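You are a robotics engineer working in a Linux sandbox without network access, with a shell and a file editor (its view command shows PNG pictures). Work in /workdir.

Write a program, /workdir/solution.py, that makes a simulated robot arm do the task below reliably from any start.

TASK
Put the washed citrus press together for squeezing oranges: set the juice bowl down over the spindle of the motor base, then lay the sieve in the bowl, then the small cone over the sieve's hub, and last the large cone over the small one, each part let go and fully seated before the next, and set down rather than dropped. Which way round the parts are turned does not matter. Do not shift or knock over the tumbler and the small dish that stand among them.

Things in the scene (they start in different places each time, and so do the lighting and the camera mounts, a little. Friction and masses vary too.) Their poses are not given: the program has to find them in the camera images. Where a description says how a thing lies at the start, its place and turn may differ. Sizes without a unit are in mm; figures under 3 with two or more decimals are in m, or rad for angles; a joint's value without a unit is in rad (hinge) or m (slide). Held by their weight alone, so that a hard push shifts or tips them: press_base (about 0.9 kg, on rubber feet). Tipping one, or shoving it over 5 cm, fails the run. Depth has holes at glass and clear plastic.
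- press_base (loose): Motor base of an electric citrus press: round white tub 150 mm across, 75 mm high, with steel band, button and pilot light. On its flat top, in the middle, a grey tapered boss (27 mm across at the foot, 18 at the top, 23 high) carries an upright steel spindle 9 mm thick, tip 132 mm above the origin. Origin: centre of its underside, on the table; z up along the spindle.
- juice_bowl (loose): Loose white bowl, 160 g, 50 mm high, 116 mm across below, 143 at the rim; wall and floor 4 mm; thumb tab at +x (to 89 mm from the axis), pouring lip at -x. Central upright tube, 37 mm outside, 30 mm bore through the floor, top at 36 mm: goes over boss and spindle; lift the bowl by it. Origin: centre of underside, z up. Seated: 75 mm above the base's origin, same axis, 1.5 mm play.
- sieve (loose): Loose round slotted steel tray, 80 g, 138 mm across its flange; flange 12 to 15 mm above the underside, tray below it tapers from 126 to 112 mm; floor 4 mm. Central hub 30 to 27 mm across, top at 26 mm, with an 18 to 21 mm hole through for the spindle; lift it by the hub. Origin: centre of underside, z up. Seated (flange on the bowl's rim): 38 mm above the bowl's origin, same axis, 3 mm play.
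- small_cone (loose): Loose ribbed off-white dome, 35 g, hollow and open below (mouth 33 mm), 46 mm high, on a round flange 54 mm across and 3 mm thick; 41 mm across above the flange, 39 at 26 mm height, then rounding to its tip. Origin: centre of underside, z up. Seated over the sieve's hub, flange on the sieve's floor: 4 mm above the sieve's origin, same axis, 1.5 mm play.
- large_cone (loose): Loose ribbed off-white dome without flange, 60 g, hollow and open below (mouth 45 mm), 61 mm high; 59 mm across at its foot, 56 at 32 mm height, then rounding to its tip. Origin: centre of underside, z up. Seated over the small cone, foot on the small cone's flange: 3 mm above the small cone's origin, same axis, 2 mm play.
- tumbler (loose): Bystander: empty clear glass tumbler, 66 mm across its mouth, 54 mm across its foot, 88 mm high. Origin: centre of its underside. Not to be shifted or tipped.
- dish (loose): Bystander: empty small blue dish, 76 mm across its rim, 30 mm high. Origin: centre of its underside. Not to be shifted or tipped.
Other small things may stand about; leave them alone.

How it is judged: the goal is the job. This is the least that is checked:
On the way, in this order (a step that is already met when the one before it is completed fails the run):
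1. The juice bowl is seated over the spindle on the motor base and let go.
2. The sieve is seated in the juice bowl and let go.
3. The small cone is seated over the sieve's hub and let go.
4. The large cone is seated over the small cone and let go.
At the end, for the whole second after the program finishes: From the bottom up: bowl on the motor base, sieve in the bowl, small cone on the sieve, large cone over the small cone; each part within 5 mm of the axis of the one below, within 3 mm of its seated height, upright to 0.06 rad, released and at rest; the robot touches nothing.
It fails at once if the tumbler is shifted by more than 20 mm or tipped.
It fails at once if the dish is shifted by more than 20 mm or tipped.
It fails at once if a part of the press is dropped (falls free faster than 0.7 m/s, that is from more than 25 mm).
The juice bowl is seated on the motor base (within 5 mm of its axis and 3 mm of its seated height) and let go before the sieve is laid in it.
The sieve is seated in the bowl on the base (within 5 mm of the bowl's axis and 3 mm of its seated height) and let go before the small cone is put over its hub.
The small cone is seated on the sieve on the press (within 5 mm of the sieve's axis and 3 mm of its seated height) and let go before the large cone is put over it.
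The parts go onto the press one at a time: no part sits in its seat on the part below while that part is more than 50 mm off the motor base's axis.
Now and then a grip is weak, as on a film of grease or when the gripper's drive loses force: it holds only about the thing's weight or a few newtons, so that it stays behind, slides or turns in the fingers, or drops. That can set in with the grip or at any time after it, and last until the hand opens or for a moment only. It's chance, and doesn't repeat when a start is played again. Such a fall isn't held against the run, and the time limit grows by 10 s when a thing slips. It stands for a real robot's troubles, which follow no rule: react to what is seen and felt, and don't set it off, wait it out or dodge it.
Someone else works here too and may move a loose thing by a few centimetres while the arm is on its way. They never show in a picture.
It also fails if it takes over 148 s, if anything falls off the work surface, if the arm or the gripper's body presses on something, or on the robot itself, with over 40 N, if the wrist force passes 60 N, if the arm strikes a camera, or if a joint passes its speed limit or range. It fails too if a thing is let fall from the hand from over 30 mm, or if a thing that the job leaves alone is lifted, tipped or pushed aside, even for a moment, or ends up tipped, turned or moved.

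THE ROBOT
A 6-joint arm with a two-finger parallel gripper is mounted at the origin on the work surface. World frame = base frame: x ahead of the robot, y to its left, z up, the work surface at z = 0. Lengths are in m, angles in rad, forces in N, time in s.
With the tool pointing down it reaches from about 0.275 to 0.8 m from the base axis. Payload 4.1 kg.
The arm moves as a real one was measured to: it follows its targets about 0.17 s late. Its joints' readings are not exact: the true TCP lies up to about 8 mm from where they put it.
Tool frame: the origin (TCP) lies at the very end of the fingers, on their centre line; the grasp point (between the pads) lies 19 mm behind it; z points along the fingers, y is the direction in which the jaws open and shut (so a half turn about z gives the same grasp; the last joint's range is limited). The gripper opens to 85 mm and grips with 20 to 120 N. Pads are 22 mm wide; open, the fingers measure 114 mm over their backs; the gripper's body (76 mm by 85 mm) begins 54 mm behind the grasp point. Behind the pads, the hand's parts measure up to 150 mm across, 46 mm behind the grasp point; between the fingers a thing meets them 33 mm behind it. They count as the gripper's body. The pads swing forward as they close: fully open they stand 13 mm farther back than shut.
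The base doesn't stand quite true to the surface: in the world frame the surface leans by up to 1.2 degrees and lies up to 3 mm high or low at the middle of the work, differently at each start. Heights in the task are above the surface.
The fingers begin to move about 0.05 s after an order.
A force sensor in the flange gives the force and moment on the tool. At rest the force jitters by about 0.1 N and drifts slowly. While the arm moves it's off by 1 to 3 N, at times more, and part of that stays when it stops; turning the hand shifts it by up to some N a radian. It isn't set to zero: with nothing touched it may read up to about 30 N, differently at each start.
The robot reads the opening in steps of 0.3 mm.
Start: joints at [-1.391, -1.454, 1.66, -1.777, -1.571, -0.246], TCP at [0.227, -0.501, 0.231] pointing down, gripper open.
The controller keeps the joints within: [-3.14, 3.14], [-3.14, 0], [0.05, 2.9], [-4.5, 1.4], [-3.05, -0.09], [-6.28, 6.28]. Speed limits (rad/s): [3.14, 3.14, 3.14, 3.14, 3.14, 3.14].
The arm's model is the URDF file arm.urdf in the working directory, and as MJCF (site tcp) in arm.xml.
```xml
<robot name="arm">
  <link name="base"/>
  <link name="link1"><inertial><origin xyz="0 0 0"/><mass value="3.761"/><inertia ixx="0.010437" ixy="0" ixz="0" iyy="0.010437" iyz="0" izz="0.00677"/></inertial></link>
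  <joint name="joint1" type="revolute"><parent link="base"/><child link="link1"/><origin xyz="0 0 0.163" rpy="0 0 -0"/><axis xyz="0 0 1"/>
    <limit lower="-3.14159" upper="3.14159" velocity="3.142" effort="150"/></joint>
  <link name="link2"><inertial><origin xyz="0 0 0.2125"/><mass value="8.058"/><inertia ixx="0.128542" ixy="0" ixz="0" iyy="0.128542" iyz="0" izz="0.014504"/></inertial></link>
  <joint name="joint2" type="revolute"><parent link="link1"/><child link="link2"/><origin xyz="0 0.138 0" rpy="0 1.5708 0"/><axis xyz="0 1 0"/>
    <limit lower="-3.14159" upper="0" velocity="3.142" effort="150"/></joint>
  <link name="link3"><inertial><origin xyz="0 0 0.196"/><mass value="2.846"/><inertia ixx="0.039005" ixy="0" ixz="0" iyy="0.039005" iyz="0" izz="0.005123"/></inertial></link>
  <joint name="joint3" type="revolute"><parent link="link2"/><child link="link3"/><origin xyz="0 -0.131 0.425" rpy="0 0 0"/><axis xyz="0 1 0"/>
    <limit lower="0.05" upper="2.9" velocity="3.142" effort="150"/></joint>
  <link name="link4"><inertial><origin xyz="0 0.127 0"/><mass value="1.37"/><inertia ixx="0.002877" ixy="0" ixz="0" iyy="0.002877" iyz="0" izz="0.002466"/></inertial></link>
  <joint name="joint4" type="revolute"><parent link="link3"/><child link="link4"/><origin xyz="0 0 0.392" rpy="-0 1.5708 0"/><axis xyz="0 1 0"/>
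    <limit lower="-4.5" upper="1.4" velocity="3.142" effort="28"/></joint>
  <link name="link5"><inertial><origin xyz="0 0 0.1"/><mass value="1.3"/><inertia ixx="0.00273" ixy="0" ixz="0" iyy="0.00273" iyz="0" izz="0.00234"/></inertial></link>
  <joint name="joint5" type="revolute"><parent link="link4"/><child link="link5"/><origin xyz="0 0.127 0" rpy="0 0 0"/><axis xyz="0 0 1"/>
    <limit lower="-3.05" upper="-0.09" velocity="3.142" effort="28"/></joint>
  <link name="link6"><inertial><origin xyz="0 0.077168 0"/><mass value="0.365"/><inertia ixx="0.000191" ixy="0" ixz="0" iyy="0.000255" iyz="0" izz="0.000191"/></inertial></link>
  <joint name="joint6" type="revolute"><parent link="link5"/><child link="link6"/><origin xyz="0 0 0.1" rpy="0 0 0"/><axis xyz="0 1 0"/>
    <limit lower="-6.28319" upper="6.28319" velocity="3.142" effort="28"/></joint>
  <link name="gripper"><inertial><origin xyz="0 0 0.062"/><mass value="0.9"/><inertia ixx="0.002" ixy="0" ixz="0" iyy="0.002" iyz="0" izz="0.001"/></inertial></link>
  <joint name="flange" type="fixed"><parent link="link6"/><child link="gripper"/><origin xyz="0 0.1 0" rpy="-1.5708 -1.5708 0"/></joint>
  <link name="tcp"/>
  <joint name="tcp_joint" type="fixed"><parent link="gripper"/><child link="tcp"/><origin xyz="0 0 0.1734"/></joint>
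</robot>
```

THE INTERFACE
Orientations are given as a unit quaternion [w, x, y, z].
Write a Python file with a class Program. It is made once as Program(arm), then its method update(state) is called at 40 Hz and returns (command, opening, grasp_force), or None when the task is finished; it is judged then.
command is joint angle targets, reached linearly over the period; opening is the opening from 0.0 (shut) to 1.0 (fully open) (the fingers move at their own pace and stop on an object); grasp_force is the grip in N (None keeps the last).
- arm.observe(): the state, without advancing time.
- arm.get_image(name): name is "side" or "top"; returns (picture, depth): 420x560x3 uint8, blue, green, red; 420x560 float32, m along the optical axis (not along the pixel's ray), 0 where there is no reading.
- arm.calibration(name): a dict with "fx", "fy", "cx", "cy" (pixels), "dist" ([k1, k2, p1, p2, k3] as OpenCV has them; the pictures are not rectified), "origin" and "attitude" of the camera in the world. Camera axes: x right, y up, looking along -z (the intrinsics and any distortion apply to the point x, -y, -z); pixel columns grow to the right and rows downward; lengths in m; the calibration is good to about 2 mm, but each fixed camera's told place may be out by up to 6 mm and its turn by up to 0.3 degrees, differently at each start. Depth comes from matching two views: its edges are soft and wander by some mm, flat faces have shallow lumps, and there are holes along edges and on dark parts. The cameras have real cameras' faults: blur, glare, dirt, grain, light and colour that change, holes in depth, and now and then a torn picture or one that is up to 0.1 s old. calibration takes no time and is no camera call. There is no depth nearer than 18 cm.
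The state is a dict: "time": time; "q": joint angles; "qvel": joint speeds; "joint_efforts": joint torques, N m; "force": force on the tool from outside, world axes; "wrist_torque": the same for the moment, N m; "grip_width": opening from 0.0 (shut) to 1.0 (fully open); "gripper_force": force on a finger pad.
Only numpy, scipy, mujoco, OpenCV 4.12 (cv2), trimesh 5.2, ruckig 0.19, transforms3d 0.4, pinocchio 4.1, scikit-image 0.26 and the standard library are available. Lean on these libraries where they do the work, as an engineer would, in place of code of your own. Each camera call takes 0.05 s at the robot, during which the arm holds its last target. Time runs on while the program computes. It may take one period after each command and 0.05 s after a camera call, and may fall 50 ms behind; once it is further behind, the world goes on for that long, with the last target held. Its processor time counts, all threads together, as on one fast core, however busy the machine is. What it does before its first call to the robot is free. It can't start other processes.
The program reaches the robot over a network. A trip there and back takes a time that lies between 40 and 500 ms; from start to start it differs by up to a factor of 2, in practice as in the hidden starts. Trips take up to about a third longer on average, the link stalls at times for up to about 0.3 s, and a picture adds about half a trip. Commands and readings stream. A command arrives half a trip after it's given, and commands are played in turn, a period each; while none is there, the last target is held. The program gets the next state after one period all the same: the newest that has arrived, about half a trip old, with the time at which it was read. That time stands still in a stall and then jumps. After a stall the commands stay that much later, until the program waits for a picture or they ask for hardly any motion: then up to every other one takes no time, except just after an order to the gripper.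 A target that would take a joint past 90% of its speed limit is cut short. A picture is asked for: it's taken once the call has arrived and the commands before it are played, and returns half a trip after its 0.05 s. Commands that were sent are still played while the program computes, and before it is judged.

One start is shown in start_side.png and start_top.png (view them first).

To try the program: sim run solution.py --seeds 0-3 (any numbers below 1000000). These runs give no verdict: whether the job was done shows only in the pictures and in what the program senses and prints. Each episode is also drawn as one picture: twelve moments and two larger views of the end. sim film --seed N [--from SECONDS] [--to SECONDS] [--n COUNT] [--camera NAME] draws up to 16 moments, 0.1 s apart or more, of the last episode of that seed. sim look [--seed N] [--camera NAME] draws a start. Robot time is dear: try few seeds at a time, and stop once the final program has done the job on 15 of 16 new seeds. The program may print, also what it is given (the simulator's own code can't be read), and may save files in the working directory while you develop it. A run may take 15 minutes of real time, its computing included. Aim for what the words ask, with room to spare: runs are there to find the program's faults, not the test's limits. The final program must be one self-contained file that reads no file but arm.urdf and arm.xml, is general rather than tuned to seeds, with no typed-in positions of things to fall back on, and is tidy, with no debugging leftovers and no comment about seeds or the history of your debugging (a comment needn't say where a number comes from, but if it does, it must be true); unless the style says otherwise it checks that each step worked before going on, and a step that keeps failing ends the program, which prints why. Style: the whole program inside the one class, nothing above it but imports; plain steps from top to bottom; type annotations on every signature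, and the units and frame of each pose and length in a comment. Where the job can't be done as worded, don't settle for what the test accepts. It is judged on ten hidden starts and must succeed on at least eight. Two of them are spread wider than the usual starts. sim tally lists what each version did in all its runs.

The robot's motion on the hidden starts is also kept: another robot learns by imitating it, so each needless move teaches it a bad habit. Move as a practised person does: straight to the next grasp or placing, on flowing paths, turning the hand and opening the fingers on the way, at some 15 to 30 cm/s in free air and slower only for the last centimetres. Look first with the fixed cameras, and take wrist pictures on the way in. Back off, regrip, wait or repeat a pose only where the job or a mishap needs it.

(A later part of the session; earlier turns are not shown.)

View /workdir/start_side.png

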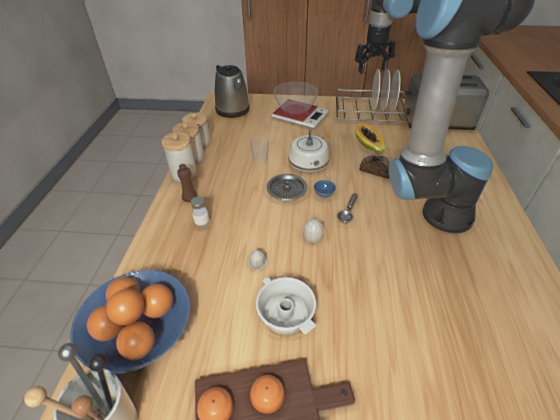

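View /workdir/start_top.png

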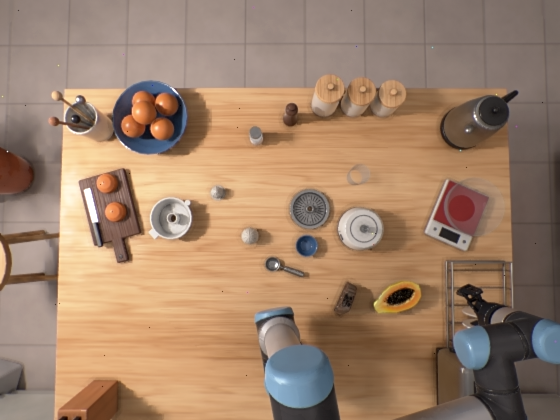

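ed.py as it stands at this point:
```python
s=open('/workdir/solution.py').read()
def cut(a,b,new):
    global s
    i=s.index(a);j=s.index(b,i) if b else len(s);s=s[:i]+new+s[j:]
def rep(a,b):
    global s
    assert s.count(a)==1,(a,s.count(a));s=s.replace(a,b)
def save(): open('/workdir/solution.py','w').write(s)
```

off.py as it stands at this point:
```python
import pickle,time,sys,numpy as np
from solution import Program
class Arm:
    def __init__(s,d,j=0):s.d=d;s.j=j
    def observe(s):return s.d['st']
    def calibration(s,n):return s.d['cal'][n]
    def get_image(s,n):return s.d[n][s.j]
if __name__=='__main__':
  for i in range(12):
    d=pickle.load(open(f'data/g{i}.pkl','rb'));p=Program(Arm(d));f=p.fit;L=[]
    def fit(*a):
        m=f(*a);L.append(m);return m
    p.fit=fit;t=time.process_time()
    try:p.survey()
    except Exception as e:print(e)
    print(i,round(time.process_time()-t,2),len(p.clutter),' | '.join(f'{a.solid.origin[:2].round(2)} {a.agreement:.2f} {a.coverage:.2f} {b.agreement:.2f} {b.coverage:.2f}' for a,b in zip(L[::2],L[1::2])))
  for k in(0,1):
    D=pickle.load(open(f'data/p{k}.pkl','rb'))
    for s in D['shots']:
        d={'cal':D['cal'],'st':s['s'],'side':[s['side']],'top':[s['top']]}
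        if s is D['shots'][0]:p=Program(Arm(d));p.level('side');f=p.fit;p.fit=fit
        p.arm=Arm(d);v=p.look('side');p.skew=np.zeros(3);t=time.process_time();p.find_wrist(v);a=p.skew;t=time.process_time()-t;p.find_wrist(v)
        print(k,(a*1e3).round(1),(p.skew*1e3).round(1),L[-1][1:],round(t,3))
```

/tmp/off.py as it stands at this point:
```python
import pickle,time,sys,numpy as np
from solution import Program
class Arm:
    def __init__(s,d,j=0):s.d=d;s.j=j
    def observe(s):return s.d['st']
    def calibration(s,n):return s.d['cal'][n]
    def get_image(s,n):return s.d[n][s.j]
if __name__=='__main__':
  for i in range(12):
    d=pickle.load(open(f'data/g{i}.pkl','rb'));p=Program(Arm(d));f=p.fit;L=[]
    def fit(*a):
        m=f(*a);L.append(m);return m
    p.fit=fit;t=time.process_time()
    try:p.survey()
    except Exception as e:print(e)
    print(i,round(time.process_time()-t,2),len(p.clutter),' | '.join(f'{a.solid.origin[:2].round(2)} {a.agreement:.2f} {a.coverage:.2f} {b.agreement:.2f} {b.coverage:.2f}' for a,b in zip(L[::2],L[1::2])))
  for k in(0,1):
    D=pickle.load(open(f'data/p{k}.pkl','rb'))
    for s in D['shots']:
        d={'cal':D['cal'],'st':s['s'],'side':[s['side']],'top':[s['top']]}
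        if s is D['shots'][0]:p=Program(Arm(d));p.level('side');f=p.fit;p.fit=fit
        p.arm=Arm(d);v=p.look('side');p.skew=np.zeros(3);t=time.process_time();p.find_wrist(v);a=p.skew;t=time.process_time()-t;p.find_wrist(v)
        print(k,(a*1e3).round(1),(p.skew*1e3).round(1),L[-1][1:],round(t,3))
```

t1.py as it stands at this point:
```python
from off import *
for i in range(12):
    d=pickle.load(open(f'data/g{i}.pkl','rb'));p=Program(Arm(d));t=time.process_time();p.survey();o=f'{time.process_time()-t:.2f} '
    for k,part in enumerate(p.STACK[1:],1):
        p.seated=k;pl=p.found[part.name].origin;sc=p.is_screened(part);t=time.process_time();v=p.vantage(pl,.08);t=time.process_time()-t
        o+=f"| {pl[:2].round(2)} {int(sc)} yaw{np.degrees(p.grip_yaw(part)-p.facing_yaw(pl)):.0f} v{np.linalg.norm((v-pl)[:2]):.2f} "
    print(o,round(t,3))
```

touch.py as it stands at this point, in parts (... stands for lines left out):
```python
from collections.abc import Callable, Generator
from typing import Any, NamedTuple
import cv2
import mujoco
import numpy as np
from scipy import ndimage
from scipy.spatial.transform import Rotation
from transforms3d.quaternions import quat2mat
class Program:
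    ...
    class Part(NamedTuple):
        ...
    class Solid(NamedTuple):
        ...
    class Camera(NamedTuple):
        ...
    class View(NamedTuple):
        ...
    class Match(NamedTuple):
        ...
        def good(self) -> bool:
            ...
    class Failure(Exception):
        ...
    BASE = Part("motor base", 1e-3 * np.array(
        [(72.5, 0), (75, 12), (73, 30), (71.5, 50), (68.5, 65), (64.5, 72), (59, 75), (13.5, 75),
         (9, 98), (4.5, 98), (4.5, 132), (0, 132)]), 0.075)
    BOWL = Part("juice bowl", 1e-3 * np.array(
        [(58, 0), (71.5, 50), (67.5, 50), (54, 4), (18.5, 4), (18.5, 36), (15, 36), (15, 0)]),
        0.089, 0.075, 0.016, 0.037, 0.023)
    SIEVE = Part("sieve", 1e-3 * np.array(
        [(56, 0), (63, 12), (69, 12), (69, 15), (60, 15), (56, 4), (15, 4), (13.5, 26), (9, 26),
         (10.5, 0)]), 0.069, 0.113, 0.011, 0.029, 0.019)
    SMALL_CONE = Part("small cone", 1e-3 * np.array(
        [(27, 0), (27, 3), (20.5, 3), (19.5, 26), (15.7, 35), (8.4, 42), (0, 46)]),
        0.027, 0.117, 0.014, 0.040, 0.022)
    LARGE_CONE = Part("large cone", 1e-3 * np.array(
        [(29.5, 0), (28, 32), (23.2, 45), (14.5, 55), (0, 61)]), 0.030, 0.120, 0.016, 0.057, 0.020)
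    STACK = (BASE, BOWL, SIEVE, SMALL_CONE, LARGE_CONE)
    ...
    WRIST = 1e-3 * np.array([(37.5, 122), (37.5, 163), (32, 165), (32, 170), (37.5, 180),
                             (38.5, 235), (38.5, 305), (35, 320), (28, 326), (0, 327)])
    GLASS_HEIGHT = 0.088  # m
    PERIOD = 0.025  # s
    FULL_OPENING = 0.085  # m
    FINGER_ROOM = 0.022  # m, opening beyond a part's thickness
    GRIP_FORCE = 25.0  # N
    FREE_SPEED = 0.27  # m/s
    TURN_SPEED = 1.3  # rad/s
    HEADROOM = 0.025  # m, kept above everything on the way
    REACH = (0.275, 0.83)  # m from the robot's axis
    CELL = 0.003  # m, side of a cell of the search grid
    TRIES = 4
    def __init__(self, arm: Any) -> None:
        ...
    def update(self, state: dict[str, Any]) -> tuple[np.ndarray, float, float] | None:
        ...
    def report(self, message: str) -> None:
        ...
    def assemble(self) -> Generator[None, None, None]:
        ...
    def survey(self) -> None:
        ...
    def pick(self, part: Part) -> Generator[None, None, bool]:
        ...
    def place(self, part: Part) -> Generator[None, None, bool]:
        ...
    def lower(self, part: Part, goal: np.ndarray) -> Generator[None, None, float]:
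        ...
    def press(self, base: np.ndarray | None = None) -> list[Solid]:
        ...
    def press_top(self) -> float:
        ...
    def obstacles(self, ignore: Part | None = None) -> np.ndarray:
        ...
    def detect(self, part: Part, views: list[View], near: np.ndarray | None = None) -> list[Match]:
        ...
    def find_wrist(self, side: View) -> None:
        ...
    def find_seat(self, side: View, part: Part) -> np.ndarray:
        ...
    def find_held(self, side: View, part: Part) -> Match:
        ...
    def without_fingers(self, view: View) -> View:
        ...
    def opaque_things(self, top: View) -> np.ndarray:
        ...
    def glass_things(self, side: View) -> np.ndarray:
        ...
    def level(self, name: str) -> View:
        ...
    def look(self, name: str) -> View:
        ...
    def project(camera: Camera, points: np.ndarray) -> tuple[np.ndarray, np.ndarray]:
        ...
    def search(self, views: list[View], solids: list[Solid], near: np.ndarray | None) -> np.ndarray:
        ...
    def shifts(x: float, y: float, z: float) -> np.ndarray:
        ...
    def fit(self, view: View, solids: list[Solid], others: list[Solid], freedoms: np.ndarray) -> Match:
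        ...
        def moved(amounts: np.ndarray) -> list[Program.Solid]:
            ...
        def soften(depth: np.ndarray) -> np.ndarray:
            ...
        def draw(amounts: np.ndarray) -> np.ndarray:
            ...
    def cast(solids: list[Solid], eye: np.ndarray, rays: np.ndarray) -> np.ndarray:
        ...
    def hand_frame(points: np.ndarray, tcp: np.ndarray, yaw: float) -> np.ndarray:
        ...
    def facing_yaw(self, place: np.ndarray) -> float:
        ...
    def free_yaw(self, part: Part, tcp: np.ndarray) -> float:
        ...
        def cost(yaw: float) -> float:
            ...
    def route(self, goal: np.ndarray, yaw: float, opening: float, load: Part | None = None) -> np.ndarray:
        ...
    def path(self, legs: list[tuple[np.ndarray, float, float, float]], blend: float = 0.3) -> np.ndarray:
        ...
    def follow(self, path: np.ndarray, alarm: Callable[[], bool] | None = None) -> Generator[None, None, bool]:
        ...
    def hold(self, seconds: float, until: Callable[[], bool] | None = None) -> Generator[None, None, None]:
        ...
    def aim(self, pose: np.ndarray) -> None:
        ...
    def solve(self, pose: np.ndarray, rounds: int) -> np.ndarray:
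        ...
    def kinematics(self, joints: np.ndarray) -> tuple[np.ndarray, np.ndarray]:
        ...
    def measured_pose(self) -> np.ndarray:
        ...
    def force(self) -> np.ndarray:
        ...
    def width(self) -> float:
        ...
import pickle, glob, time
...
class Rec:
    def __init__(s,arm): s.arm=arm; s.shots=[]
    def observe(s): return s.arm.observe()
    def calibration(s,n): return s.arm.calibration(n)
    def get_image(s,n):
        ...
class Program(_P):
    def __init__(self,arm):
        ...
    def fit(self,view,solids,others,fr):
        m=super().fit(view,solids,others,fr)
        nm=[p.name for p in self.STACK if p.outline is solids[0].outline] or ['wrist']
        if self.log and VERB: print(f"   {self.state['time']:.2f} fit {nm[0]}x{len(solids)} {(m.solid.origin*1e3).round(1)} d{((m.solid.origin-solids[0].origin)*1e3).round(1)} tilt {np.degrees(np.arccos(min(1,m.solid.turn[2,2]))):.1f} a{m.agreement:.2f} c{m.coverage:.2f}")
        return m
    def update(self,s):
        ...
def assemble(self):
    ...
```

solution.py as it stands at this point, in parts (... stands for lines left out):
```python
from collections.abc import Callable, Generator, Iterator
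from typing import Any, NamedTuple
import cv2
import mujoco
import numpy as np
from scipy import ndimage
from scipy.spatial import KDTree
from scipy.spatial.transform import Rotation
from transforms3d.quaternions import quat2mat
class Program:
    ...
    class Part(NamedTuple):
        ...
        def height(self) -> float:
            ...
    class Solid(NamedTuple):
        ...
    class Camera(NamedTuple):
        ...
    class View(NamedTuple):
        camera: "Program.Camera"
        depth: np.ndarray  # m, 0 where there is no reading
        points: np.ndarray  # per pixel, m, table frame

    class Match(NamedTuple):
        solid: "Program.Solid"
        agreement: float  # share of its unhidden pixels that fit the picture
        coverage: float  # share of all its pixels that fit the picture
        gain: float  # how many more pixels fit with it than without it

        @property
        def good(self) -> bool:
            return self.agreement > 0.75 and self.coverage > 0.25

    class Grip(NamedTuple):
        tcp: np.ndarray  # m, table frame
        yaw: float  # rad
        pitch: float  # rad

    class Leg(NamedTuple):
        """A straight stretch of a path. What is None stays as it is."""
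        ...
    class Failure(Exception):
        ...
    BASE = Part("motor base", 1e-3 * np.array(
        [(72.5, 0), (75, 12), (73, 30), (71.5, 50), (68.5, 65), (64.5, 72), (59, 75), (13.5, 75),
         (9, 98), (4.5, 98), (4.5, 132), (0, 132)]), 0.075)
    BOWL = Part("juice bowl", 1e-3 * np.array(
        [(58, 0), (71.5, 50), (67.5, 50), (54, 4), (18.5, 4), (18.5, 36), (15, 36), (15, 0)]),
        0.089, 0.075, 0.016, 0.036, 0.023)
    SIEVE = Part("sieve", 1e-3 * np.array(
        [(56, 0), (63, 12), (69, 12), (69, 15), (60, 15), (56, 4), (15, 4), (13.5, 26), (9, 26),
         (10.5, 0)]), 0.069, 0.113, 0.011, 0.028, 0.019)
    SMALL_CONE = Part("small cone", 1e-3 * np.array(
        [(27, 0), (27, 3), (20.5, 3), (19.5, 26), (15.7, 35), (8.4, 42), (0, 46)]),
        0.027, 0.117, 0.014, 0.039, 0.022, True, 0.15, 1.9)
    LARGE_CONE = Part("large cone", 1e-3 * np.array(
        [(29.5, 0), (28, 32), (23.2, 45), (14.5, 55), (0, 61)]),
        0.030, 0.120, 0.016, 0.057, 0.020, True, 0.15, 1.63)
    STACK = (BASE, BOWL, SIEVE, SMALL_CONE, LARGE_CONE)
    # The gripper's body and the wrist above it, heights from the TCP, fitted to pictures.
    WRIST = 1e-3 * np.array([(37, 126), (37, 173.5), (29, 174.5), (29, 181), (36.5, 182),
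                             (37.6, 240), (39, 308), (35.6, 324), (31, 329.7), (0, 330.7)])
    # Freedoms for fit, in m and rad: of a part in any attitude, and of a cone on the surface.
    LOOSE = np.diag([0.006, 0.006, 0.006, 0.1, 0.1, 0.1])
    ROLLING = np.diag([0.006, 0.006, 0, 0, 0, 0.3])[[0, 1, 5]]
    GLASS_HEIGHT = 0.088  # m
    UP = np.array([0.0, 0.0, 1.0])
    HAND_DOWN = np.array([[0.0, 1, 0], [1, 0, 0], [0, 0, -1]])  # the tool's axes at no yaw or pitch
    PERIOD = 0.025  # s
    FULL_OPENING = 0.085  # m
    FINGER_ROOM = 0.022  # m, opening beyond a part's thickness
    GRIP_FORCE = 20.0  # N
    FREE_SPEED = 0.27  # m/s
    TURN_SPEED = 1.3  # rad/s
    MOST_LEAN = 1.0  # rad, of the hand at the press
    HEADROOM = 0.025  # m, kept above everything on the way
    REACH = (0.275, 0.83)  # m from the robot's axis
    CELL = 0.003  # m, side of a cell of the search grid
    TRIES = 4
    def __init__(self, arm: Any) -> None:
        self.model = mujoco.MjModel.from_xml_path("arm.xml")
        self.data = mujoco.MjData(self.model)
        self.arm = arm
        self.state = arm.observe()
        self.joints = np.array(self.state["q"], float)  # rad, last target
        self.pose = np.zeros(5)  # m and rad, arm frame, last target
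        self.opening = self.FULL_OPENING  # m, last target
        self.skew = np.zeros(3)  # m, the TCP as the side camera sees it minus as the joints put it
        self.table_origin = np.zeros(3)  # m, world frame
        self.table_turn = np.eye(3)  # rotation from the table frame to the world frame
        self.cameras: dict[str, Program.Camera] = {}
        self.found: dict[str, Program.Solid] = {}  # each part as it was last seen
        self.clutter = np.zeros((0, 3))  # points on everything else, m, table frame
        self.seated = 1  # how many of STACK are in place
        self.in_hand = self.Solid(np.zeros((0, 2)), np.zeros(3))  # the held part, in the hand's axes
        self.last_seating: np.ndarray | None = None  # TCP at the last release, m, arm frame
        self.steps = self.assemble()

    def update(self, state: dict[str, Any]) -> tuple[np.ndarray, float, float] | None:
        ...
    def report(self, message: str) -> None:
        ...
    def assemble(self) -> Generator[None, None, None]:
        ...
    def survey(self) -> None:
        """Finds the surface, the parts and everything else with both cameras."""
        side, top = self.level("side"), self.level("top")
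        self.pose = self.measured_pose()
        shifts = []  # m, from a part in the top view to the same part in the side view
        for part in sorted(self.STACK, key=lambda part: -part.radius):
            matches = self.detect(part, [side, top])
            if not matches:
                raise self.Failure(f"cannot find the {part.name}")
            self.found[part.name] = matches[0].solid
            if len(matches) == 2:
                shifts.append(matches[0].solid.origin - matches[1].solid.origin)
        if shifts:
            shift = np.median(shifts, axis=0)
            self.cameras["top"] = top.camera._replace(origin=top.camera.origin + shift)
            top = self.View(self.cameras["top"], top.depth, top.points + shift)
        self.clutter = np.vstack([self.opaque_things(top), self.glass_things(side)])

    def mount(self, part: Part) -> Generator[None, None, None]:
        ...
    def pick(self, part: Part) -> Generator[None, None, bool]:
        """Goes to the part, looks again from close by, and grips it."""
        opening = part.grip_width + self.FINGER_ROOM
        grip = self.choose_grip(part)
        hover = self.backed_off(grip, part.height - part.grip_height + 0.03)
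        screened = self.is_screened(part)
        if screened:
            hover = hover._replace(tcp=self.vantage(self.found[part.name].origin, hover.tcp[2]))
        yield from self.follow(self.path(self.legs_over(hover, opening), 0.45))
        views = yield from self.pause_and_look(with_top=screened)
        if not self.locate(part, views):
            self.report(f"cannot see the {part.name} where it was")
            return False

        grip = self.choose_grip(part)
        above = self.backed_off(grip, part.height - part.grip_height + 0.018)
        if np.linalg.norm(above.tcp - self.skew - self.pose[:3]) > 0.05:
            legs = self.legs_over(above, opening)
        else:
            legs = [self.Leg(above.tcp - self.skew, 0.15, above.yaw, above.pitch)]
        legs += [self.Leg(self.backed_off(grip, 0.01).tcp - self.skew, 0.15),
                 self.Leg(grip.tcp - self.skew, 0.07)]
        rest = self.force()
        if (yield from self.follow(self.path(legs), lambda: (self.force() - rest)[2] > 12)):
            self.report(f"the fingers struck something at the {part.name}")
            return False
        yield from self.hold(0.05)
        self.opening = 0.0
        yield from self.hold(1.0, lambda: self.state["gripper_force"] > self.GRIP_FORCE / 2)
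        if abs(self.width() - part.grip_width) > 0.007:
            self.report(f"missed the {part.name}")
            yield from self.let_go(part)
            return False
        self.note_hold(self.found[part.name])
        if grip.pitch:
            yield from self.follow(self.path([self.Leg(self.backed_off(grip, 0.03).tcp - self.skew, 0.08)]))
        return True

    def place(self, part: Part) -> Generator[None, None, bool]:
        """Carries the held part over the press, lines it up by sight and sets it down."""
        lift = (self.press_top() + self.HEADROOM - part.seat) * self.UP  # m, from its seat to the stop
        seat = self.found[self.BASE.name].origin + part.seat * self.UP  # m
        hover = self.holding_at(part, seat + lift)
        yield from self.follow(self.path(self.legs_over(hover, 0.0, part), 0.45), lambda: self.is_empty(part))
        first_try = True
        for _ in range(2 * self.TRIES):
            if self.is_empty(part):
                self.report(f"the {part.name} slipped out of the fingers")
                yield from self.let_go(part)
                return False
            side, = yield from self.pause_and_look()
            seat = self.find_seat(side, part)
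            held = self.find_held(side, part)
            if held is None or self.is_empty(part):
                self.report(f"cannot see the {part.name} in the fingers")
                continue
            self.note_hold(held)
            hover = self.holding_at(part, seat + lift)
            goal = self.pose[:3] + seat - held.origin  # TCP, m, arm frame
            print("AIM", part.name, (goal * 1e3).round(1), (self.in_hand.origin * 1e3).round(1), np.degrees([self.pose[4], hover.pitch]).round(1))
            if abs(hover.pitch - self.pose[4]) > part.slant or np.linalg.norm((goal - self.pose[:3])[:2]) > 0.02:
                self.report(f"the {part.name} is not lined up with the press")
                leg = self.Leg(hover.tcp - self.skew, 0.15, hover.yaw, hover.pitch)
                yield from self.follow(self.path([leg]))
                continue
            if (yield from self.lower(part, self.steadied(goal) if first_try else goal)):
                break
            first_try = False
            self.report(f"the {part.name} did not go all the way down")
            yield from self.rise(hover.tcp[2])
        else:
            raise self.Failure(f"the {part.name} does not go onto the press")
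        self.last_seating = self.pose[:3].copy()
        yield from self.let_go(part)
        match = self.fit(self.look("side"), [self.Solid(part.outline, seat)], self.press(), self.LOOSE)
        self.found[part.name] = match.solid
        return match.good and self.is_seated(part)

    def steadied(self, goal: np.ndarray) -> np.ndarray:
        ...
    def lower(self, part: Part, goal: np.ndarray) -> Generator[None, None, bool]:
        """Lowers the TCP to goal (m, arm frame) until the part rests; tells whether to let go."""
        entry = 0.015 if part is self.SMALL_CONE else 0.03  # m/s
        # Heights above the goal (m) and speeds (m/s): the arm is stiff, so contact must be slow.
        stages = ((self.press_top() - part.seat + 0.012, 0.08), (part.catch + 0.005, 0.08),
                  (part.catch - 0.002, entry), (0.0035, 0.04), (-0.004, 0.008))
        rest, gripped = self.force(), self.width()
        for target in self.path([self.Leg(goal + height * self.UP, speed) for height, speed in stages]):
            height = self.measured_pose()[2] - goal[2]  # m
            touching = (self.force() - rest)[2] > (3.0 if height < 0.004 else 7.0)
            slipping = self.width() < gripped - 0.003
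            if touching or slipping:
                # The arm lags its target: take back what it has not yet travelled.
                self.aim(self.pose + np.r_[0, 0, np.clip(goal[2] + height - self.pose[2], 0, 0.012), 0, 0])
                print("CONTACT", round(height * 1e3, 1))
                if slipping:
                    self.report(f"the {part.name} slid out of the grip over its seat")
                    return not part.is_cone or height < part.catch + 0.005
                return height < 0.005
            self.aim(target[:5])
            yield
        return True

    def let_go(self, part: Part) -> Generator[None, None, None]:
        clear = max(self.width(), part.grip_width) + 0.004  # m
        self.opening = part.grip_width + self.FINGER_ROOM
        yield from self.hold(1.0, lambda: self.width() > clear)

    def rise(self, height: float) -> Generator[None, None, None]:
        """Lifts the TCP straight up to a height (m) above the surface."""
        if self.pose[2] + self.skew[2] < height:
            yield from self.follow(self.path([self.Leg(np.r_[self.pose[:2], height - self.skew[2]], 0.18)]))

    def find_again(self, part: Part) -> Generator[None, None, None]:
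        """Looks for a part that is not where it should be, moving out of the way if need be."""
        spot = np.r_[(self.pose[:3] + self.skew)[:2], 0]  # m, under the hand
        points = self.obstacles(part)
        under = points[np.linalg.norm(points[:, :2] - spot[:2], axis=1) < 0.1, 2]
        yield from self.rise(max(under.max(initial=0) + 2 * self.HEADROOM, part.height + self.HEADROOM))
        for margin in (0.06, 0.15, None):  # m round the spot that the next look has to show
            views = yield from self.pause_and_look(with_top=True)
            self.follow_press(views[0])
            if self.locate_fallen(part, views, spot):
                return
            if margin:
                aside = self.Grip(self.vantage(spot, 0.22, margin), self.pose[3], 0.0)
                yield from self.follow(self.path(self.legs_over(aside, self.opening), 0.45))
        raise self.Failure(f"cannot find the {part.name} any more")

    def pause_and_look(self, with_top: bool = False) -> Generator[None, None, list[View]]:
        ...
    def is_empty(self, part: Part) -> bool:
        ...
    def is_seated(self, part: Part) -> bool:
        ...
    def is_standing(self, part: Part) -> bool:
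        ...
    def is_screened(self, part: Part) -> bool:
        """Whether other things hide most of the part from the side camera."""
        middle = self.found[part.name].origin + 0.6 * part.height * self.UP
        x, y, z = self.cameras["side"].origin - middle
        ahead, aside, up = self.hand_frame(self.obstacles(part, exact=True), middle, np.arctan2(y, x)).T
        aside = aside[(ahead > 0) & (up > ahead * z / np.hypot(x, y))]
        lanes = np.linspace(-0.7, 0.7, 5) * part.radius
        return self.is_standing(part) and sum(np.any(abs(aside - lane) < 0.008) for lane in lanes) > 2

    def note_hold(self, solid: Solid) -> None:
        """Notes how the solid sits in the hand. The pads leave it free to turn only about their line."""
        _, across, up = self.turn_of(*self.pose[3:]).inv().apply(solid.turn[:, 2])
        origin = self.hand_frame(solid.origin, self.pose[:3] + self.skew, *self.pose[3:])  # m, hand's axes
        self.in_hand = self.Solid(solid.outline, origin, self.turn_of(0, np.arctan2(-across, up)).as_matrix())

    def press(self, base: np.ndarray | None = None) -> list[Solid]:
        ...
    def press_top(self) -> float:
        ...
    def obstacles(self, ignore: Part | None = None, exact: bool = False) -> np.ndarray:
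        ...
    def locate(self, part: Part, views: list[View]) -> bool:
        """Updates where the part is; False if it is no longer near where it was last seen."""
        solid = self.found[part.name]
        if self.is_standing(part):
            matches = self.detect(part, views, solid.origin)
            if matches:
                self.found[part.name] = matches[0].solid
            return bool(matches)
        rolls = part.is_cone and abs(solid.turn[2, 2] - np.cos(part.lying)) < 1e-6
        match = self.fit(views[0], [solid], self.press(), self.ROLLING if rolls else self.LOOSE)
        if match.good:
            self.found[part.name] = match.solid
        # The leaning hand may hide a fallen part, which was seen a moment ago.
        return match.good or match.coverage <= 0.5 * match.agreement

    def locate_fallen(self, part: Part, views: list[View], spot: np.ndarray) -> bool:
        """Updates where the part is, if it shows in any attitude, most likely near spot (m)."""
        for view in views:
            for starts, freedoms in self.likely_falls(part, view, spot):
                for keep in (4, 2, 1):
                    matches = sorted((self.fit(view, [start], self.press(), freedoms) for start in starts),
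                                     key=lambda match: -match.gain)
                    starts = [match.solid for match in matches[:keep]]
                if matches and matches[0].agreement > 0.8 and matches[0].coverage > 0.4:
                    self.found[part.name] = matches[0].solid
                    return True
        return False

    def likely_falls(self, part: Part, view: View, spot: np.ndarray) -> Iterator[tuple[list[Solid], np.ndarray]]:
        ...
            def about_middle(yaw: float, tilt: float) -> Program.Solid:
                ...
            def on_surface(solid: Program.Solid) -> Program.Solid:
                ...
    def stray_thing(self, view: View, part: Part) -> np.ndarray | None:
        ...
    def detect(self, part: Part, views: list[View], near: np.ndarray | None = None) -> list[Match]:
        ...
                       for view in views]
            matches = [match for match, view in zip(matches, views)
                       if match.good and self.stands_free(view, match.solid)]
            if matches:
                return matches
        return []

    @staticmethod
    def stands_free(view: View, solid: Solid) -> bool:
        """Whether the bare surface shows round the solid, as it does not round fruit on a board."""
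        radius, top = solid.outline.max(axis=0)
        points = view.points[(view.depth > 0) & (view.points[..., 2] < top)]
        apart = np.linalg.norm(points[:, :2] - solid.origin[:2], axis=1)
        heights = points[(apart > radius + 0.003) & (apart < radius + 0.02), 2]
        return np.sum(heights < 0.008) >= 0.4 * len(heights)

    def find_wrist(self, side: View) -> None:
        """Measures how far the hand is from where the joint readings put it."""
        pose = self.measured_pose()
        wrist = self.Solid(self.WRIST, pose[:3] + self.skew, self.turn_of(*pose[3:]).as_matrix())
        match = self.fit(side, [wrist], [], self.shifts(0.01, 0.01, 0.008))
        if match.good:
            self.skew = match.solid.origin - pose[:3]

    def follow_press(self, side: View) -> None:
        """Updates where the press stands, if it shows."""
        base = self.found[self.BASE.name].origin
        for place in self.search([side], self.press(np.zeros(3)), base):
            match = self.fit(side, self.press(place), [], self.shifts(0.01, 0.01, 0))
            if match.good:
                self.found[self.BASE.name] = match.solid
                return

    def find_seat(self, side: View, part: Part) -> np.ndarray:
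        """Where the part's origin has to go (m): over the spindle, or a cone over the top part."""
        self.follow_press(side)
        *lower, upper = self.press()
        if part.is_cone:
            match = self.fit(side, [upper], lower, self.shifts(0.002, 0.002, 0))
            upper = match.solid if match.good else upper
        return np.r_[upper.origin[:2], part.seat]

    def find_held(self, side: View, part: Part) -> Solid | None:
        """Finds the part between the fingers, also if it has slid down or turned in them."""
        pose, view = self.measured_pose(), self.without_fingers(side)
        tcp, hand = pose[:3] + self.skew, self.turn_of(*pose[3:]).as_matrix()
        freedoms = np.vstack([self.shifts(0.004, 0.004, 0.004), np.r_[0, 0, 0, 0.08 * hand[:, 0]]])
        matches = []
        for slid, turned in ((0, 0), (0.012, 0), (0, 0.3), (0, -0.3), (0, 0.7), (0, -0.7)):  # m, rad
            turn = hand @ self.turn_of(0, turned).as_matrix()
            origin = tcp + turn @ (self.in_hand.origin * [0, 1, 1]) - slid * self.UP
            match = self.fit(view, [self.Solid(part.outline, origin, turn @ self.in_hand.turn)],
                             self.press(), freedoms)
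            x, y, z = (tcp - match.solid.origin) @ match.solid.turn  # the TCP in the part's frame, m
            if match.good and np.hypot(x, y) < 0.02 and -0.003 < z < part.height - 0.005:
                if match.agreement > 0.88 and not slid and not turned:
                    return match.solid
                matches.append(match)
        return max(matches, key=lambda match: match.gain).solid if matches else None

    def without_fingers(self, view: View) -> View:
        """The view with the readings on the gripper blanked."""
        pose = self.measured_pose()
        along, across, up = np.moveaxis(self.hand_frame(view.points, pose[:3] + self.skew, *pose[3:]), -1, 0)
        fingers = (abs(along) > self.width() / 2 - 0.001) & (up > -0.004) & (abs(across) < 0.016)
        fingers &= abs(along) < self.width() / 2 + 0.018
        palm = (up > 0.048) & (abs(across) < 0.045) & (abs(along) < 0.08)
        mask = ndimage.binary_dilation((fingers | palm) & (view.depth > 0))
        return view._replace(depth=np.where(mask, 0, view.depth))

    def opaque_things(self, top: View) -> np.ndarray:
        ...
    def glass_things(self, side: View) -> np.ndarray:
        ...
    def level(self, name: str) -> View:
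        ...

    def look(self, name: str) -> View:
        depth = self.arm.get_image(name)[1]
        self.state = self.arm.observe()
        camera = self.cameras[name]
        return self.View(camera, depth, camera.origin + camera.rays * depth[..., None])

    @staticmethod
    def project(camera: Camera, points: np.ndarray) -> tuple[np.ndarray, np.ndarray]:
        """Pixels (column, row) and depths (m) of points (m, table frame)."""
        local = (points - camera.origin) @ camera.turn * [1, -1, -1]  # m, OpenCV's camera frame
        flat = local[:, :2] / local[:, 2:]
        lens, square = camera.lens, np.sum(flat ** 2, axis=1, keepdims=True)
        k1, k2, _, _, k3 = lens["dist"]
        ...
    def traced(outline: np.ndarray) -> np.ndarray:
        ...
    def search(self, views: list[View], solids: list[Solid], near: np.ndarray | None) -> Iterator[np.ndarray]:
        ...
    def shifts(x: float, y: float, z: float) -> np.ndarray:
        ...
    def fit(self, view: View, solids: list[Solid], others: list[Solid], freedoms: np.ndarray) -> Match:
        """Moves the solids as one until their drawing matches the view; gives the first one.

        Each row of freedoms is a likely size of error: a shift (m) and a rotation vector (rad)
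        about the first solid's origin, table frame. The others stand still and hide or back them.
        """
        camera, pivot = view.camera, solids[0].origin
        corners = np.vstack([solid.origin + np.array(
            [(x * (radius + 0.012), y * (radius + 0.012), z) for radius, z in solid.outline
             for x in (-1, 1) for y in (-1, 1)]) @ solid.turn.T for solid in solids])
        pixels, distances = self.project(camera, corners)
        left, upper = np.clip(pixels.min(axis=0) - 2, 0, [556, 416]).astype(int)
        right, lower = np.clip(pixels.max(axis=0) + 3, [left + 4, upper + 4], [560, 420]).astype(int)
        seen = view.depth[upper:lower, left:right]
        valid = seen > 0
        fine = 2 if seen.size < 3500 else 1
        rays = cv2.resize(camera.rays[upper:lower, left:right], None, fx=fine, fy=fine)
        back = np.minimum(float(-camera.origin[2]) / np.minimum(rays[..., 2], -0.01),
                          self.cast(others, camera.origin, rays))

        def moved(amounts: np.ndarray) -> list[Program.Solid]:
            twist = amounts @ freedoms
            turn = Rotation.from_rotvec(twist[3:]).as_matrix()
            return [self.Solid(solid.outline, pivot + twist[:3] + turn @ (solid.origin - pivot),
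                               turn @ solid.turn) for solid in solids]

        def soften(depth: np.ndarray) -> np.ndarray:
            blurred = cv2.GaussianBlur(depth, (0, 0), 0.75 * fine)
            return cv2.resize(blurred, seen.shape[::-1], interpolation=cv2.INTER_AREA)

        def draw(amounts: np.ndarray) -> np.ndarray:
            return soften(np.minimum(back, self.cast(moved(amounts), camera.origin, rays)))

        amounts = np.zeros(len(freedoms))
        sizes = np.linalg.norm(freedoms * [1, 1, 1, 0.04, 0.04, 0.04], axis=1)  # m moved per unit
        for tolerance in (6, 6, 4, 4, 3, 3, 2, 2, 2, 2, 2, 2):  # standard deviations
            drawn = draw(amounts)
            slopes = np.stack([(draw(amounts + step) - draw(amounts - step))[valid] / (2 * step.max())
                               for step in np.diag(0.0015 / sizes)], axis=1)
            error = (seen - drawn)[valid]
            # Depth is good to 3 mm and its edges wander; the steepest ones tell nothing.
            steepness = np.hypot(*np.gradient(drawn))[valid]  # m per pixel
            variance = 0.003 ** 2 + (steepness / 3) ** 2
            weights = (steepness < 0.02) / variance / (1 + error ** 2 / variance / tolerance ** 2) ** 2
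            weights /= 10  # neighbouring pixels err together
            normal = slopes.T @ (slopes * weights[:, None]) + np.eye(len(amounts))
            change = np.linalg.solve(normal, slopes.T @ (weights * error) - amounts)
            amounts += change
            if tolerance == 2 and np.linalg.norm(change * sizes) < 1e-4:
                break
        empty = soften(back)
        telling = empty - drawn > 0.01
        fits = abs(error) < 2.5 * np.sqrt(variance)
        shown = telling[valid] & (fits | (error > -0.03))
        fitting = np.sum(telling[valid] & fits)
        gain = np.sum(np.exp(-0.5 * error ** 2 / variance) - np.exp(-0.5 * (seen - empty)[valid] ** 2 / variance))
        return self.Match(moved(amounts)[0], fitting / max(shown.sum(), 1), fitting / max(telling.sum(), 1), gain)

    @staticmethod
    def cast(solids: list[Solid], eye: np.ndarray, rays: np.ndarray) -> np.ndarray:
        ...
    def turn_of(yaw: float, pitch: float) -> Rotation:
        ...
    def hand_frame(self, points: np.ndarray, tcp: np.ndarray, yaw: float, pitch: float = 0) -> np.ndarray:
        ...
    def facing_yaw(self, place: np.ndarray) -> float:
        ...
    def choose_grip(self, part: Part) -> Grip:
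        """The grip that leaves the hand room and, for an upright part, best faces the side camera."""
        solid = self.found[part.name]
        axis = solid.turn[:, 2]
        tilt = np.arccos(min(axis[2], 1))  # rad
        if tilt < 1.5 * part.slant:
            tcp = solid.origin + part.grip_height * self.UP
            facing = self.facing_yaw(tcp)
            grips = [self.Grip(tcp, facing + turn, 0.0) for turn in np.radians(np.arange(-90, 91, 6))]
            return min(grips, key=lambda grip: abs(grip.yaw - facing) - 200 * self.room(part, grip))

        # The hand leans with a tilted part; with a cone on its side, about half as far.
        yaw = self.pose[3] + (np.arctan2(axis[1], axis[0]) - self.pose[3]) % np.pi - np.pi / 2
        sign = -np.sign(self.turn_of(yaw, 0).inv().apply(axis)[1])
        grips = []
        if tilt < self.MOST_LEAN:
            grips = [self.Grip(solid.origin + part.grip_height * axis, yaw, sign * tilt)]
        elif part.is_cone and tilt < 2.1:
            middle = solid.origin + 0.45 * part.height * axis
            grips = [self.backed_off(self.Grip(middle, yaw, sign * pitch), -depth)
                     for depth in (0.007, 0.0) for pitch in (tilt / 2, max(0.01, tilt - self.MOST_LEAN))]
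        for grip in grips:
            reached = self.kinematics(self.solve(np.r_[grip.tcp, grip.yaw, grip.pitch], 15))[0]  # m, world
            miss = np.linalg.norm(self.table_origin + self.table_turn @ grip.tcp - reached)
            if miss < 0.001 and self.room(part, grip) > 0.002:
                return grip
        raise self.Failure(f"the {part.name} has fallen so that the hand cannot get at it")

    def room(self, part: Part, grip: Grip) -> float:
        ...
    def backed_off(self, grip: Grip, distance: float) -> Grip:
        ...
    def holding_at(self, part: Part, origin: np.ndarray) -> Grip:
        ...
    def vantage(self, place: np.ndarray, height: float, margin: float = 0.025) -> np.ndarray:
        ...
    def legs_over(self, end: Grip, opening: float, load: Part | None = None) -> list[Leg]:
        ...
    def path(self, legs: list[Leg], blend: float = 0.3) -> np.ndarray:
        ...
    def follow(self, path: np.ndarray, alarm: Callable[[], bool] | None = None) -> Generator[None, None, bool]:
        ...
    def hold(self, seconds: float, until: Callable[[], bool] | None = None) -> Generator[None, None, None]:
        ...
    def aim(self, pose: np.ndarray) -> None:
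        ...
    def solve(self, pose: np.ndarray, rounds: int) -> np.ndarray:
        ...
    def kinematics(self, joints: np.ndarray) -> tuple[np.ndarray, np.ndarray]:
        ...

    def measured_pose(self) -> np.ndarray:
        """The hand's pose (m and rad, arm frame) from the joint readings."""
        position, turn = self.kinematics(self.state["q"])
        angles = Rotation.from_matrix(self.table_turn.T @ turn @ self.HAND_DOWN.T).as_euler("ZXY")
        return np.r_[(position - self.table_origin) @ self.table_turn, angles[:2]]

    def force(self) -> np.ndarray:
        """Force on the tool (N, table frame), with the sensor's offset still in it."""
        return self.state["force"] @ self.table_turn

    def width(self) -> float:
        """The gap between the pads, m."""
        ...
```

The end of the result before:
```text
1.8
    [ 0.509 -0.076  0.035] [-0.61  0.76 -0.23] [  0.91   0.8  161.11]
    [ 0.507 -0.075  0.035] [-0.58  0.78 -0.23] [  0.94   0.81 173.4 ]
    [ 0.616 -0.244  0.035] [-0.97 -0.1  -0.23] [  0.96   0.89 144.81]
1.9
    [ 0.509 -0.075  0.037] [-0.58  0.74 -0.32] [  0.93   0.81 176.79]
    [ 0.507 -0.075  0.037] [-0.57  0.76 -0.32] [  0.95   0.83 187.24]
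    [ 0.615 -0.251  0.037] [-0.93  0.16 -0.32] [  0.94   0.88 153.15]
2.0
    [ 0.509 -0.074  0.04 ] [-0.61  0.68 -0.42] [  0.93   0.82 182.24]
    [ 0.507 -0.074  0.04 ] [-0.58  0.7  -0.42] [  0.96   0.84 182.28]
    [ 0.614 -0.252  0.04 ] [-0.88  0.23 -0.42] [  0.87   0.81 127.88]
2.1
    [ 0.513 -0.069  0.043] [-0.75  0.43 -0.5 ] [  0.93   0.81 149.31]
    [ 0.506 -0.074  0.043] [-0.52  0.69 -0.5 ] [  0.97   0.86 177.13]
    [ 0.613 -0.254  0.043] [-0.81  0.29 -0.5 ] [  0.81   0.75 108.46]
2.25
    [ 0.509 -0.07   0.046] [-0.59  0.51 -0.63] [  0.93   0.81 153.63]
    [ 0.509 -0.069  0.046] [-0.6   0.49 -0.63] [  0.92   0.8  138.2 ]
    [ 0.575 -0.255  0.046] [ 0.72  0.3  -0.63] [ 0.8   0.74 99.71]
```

```bash
cd /workdir; sed -i '/print("AIM"/d;/print("CONTACT"/d' solution.py; python3 - <<'E'
from ed import *
rep("0.15, 1.63)","0.15, 1.9)")
cut("        agreement: float  #","    class Grip(",'''        shown: float  # share of its pixels that have a reading and are not hidden by something else
        agreement: float  # share of those that fit the picture
        gain: float  # how many more pixels fit with it than without it

        @property
        def hidden(self) -> bool:
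            return self.shown < 0.3

        @property
        def good(self) -> bool:
            return self.agreement > 0.75 and not self.hidden

''')
cut("        fitting = np.sum(","    @staticmethod\n    def cast",'''        gain = np.sum(np.exp(-0.5 * error ** 2 / variance) - np.exp(-0.5 * (seen - empty)[valid] ** 2 / variance))
        return self.Match(moved(amounts)[0], shown.sum() / max(telling.sum(), 1),
                          np.sum(shown & fits) / max(shown.sum(), 1), gain)

''')
rep("matches[0].coverage > 0.4","matches[0].shown > 0.45")
rep("match.good or match.coverage <= 0.5 * match.agreement","match.good or match.shown < 0.5")
rep('''        self.found[part.name] = match.solid
        return match.good and self.is_seated(part)
''','''        self.found[part.name] = match.solid if match.good else self.Solid(part.outline, seat)
        return (match.good or match.hidden) and self.is_seated(part)
''')
rep('''        yield from self.hold(1.0, lambda: self.state["gripper_force"] > self.GRIP_FORCE / 2)
        if abs(self.width() - part.grip_width) > 0.007:
''','''        yield from self.hold(1.5, lambda: self.width() < part.grip_width + 0.002
                             or self.state["gripper_force"] > self.GRIP_FORCE / 2)
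        if self.width() > part.grip_width + 0.007:
''')
rep('f"missed the {part.name}"','f"the fingers did not close on the {part.name}"')
rep("self.hold(1.0, lambda: self.width() > clear)","self.hold(1.5, lambda: self.width() > clear)")
rep('''        if np.linalg.norm(above.tcp - self.skew - self.pose[:3]) > 0.05:''','''        if np.linalg.norm(above.tcp - self.skew - self.pose[:3]) > 0.05 or abs(above.yaw - self.pose[3]) > 0.3:''')
rep('''            return min(grips, key=lambda grip: abs(grip.yaw - facing) - 200 * self.room(part, grip))''',
'''            return min(grips, key=lambda grip: abs(grip.yaw - facing) + 0.5 * abs(grip.yaw - self.pose[3])
                       - 250 * self.room(part, grip))''')
rep("screened = self.is_screened(part)\n","screened = self.is_standing(part) and (part.name in self.overlooked or self.is_screened(part))\n")
rep("return self.is_standing(part) and sum(","return sum(")
rep('''where it was")
            return False''','''where it was")
            self.overlooked.add(part.name)
            return False''')
rep("        self.clutter = np.zeros((0, 3))","        self.overlooked: set[str] = set()  # parts that a look from close by has failed to show\n        self.clutter = np.zeros((0, 3))")
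cut("    def find_wrist(","    def without_fingers(",'''    def find_wrist(self, side: View) -> None:
        """Measures how far the resting hand is from where the joint readings put it."""
        wrist = self.Solid(self.WRIST, self.tcp(), self.turn_of(*self.pose[3:]).as_matrix())
        match = self.fit(side, [wrist], [], self.shifts(0.01, 0.01, 0.008))
        if match.good:
            self.skew = match.solid.origin - self.pose[:3]

    def follow_press(self, side: View) -> bool:
        """Updates where the press stands; False if the view shows that it has gone."""
        base = self.found[self.BASE.name].origin
        for place in self.search([side], self.press(np.zeros(3)), base):
            match = self.fit(side, self.press(place), [], self.shifts(0.01, 0.01, 0))
            if match.good:
                self.found[self.BASE.name] = match.solid
                return True
        return self.fit(side, self.press(), [], self.shifts(0.002, 0.002, 0)).hidden

    def find_seat(self, side: View, part: Part) -> np.ndarray:
        """Where the part's origin has to go (m): over the spindle, or a cone over the top part."""
        *lower, upper = self.press()
        if part.is_cone:
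            match = self.fit(side, [upper], lower, self.shifts(0.002, 0.002, 0))
            upper = match.solid if match.good else upper
        return np.r_[upper.origin[:2], part.seat]

    def find_held(self, side: View, part: Part) -> Solid | None:
        """Finds the part between the fingers, also if it has slid down or turned in them."""
        view, tcp, hand = self.without_fingers(side), self.tcp(), self.turn_of(*self.pose[3:]).as_matrix()
        freedoms = np.vstack([self.shifts(0.004, 0.004, 0.004), np.r_[0, 0, 0, 0.08 * hand[:, 0]]])
        matches = []
        for slid, turned in ((0, 0), (0.012, 0), (0, 0.3), (0, -0.3), (0, 0.7), (0, -0.7)):  # m, rad
            turn = hand @ self.turn_of(0, turned).as_matrix()
            origin = tcp + turn @ (self.in_hand.origin * [0, 1, 1]) - slid * self.UP
            guess = self.Solid(part.outline, origin, turn @ self.in_hand.turn)
            match = self.fit(view, [guess], self.press(), freedoms)
            as_gripped = not slid and not turned
            if as_gripped and match.hidden:
                return guess
            x, y, z = (tcp - match.solid.origin) @ match.solid.turn  # the TCP in the part's frame, m
            if match.good and np.hypot(x, y) < 0.02 and -0.003 < z < part.height - 0.005:
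                if as_gripped and match.agreement > 0.88:
                    return match.solid
                matches.append(match)
        return max(matches, key=lambda match: match.gain).solid if matches else None

''')
rep('''            seat = self.find_seat(side, part)
''','''            if not self.follow_press(side):
                self.report("cannot see the press")
                continue
            seat = self.find_seat(side, part)
''')
rep('''        pose = self.measured_pose()
        along, across, up = np.moveaxis(self.hand_frame(view.points, pose[:3] + self.skew, *pose[3:]), -1, 0)''','''        along, across, up = np.moveaxis(self.hand_frame(view.points, self.tcp(), *self.pose[3:]), -1, 0)''')
rep("(-0.004, 0.008)","(-0.0035, 0.008)")
import ed
ed.s=ed.s.replace("(self.pose[:3] + self.skew)","self.tcp()").replace("self.pose[:3] + self.skew","self.tcp()").replace("self.pose[2] + self.skew[2]","self.tcp()[2]").replace("above.tcp - self.skew - self.pose[:3]","above.tcp - self.tcp()")
rep("    def force(self)",'''    def tcp(self) -> np.ndarray:
        """Where the TCP comes to rest, m, table frame."""
        return self.pose[:3] + self.skew

    def force(self)''')
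rep('''            matches = self.detect(part, [side, top])
            if not matches:''','''            matches = self.detect(part, [side, top]) or self.detect(part, [self.look("side"), self.look("top")])
            if not matches:''')
save()
E
sed -i 's/ c{m.coverage:.2f}/ c{m.shown:.2f}/' wrap.txt
cat > t7.py <<'E'
from off import *
import cv2,glob
ims=[]
for i in range(12):
    d=pickle.load(open(f'data/g{i}.pkl','rb'));p=Program(Arm(d));p.survey();im=d['top'][0][0].copy()
    g=p.clutter[:,2]==p.GLASS_HEIGHT
    for P,c in((p.clutter[~g],(0,0,255)),(p.clutter[g],(255,0,0))):
        for u,v in p.project(p.cameras['top'],P)[0].round().astype(int):
            if 0<=u<560 and 0<=v<420:im[v,u]=c
    ims.append(im[60:360])
cv2.imwrite('o.png',np.vstack([np.hstack(ims[i:i+3]) for i in range(0,12,3)]))
print([round(float((pickle.load(open(f,'rb'))['side'][0][1][150:380,180:380]==0).mean()),3) for f in sorted(glob.glob('data/g*'))])
E
python3 t7.py
```

View /workdir/o.png

```text
[0.024, 0.016, 0.02, 0.025, 0.025, 0.02, 0.017, 0.026, 0.019, 0.027, 0.026, 0.02]
```

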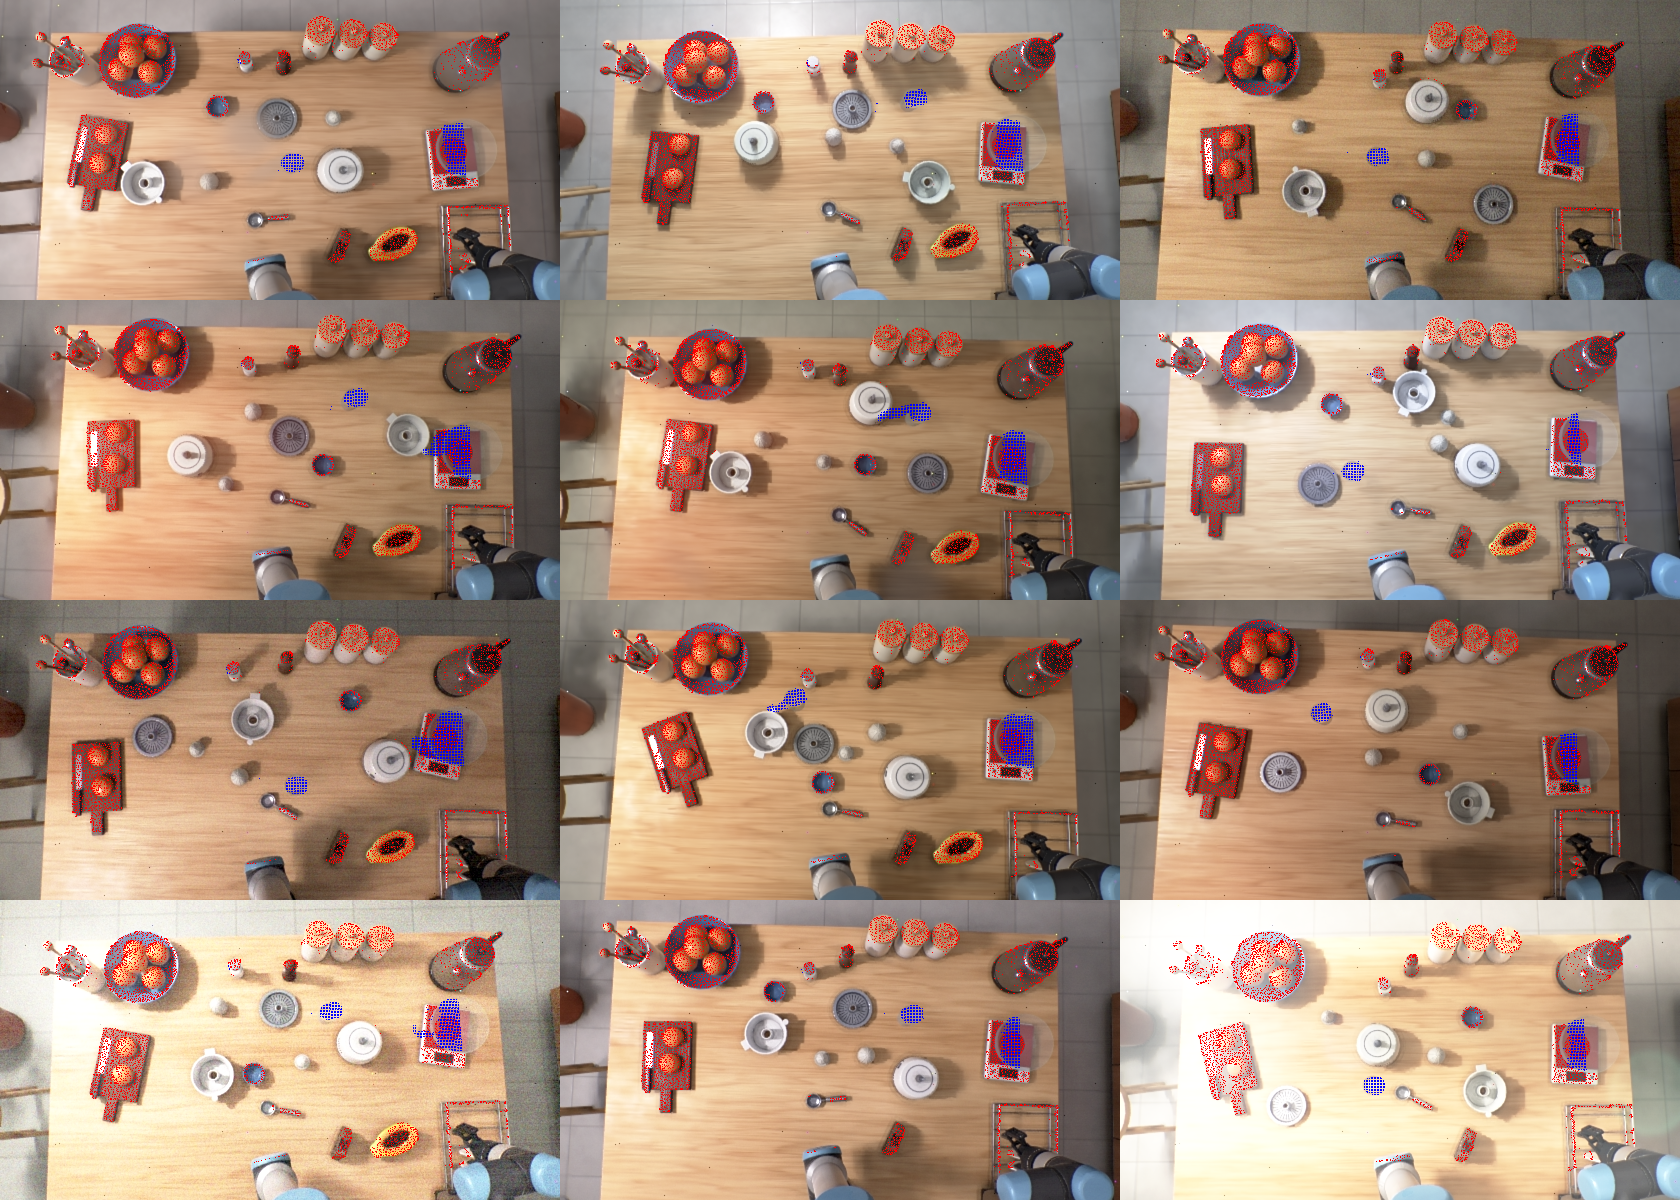

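```bash
cd /workdir; cat > t8.py <<'E'
from off import *
from scipy import ndimage as nd
for i in (0,3,6,9):
    d=pickle.load(open(f'data/g{i}.pkl','rb'));p=Program(Arm(d));p.survey();s,t=p.look('side'),p.look('top');o=''
    G=np.mgrid[.3:.8:.005,-.8:-.4:.005].reshape(2,-1).T
    for z in np.arange(.04,.2,.02):
        m=np.ones(len(G),bool)
        for v in(s,t):
            c,r=np.clip(p.project(v.camera,np.c_[G,np.full(len(G),z)])[0].round().astype(int),0,[559,419]).T;m&=nd.binary_opening(v.depth==0,np.ones((5,5)))[r,c]
        o+=f' z{z:.2f}:'+(f'{G[m,1].max():.3f}' if m.sum()>5 else '-')
    g=p.glass_things(s);g=g[g[:,1]<-.4];print(o,'| now',g[:,1].max().round(3),np.percentile(g[:,1],85).round(3))
E
python3 t8.py
```

```text
 z0.04:-0.535 z0.06:-0.525 z0.08:-0.515 z0.10:-0.505 z0.12:-0.495 z0.14:-0.485 z0.16:-0.475 z0.18:-0.465 | now -0.53 -0.545
 z0.04:-0.535 z0.06:-0.525 z0.08:-0.515 z0.10:-0.505 z0.12:-0.495 z0.14:-0.485 z0.16:-0.475 z0.18:-0.465 | now -0.45 -0.5
 z0.04:-0.505 z0.06:-0.500 z0.08:-0.490 z0.10:-0.480 z0.12:-0.470 z0.14:-0.460 z0.16:-0.455 z0.18:-0.445 | now -0.435 -0.49
 z0.04:-0.525 z0.06:-0.515 z0.08:-0.505 z0.10:-0.495 z0.12:-0.485 z0.14:-0.475 z0.16:-0.465 z0.18:-0.460 | now -0.445 -0.53
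```

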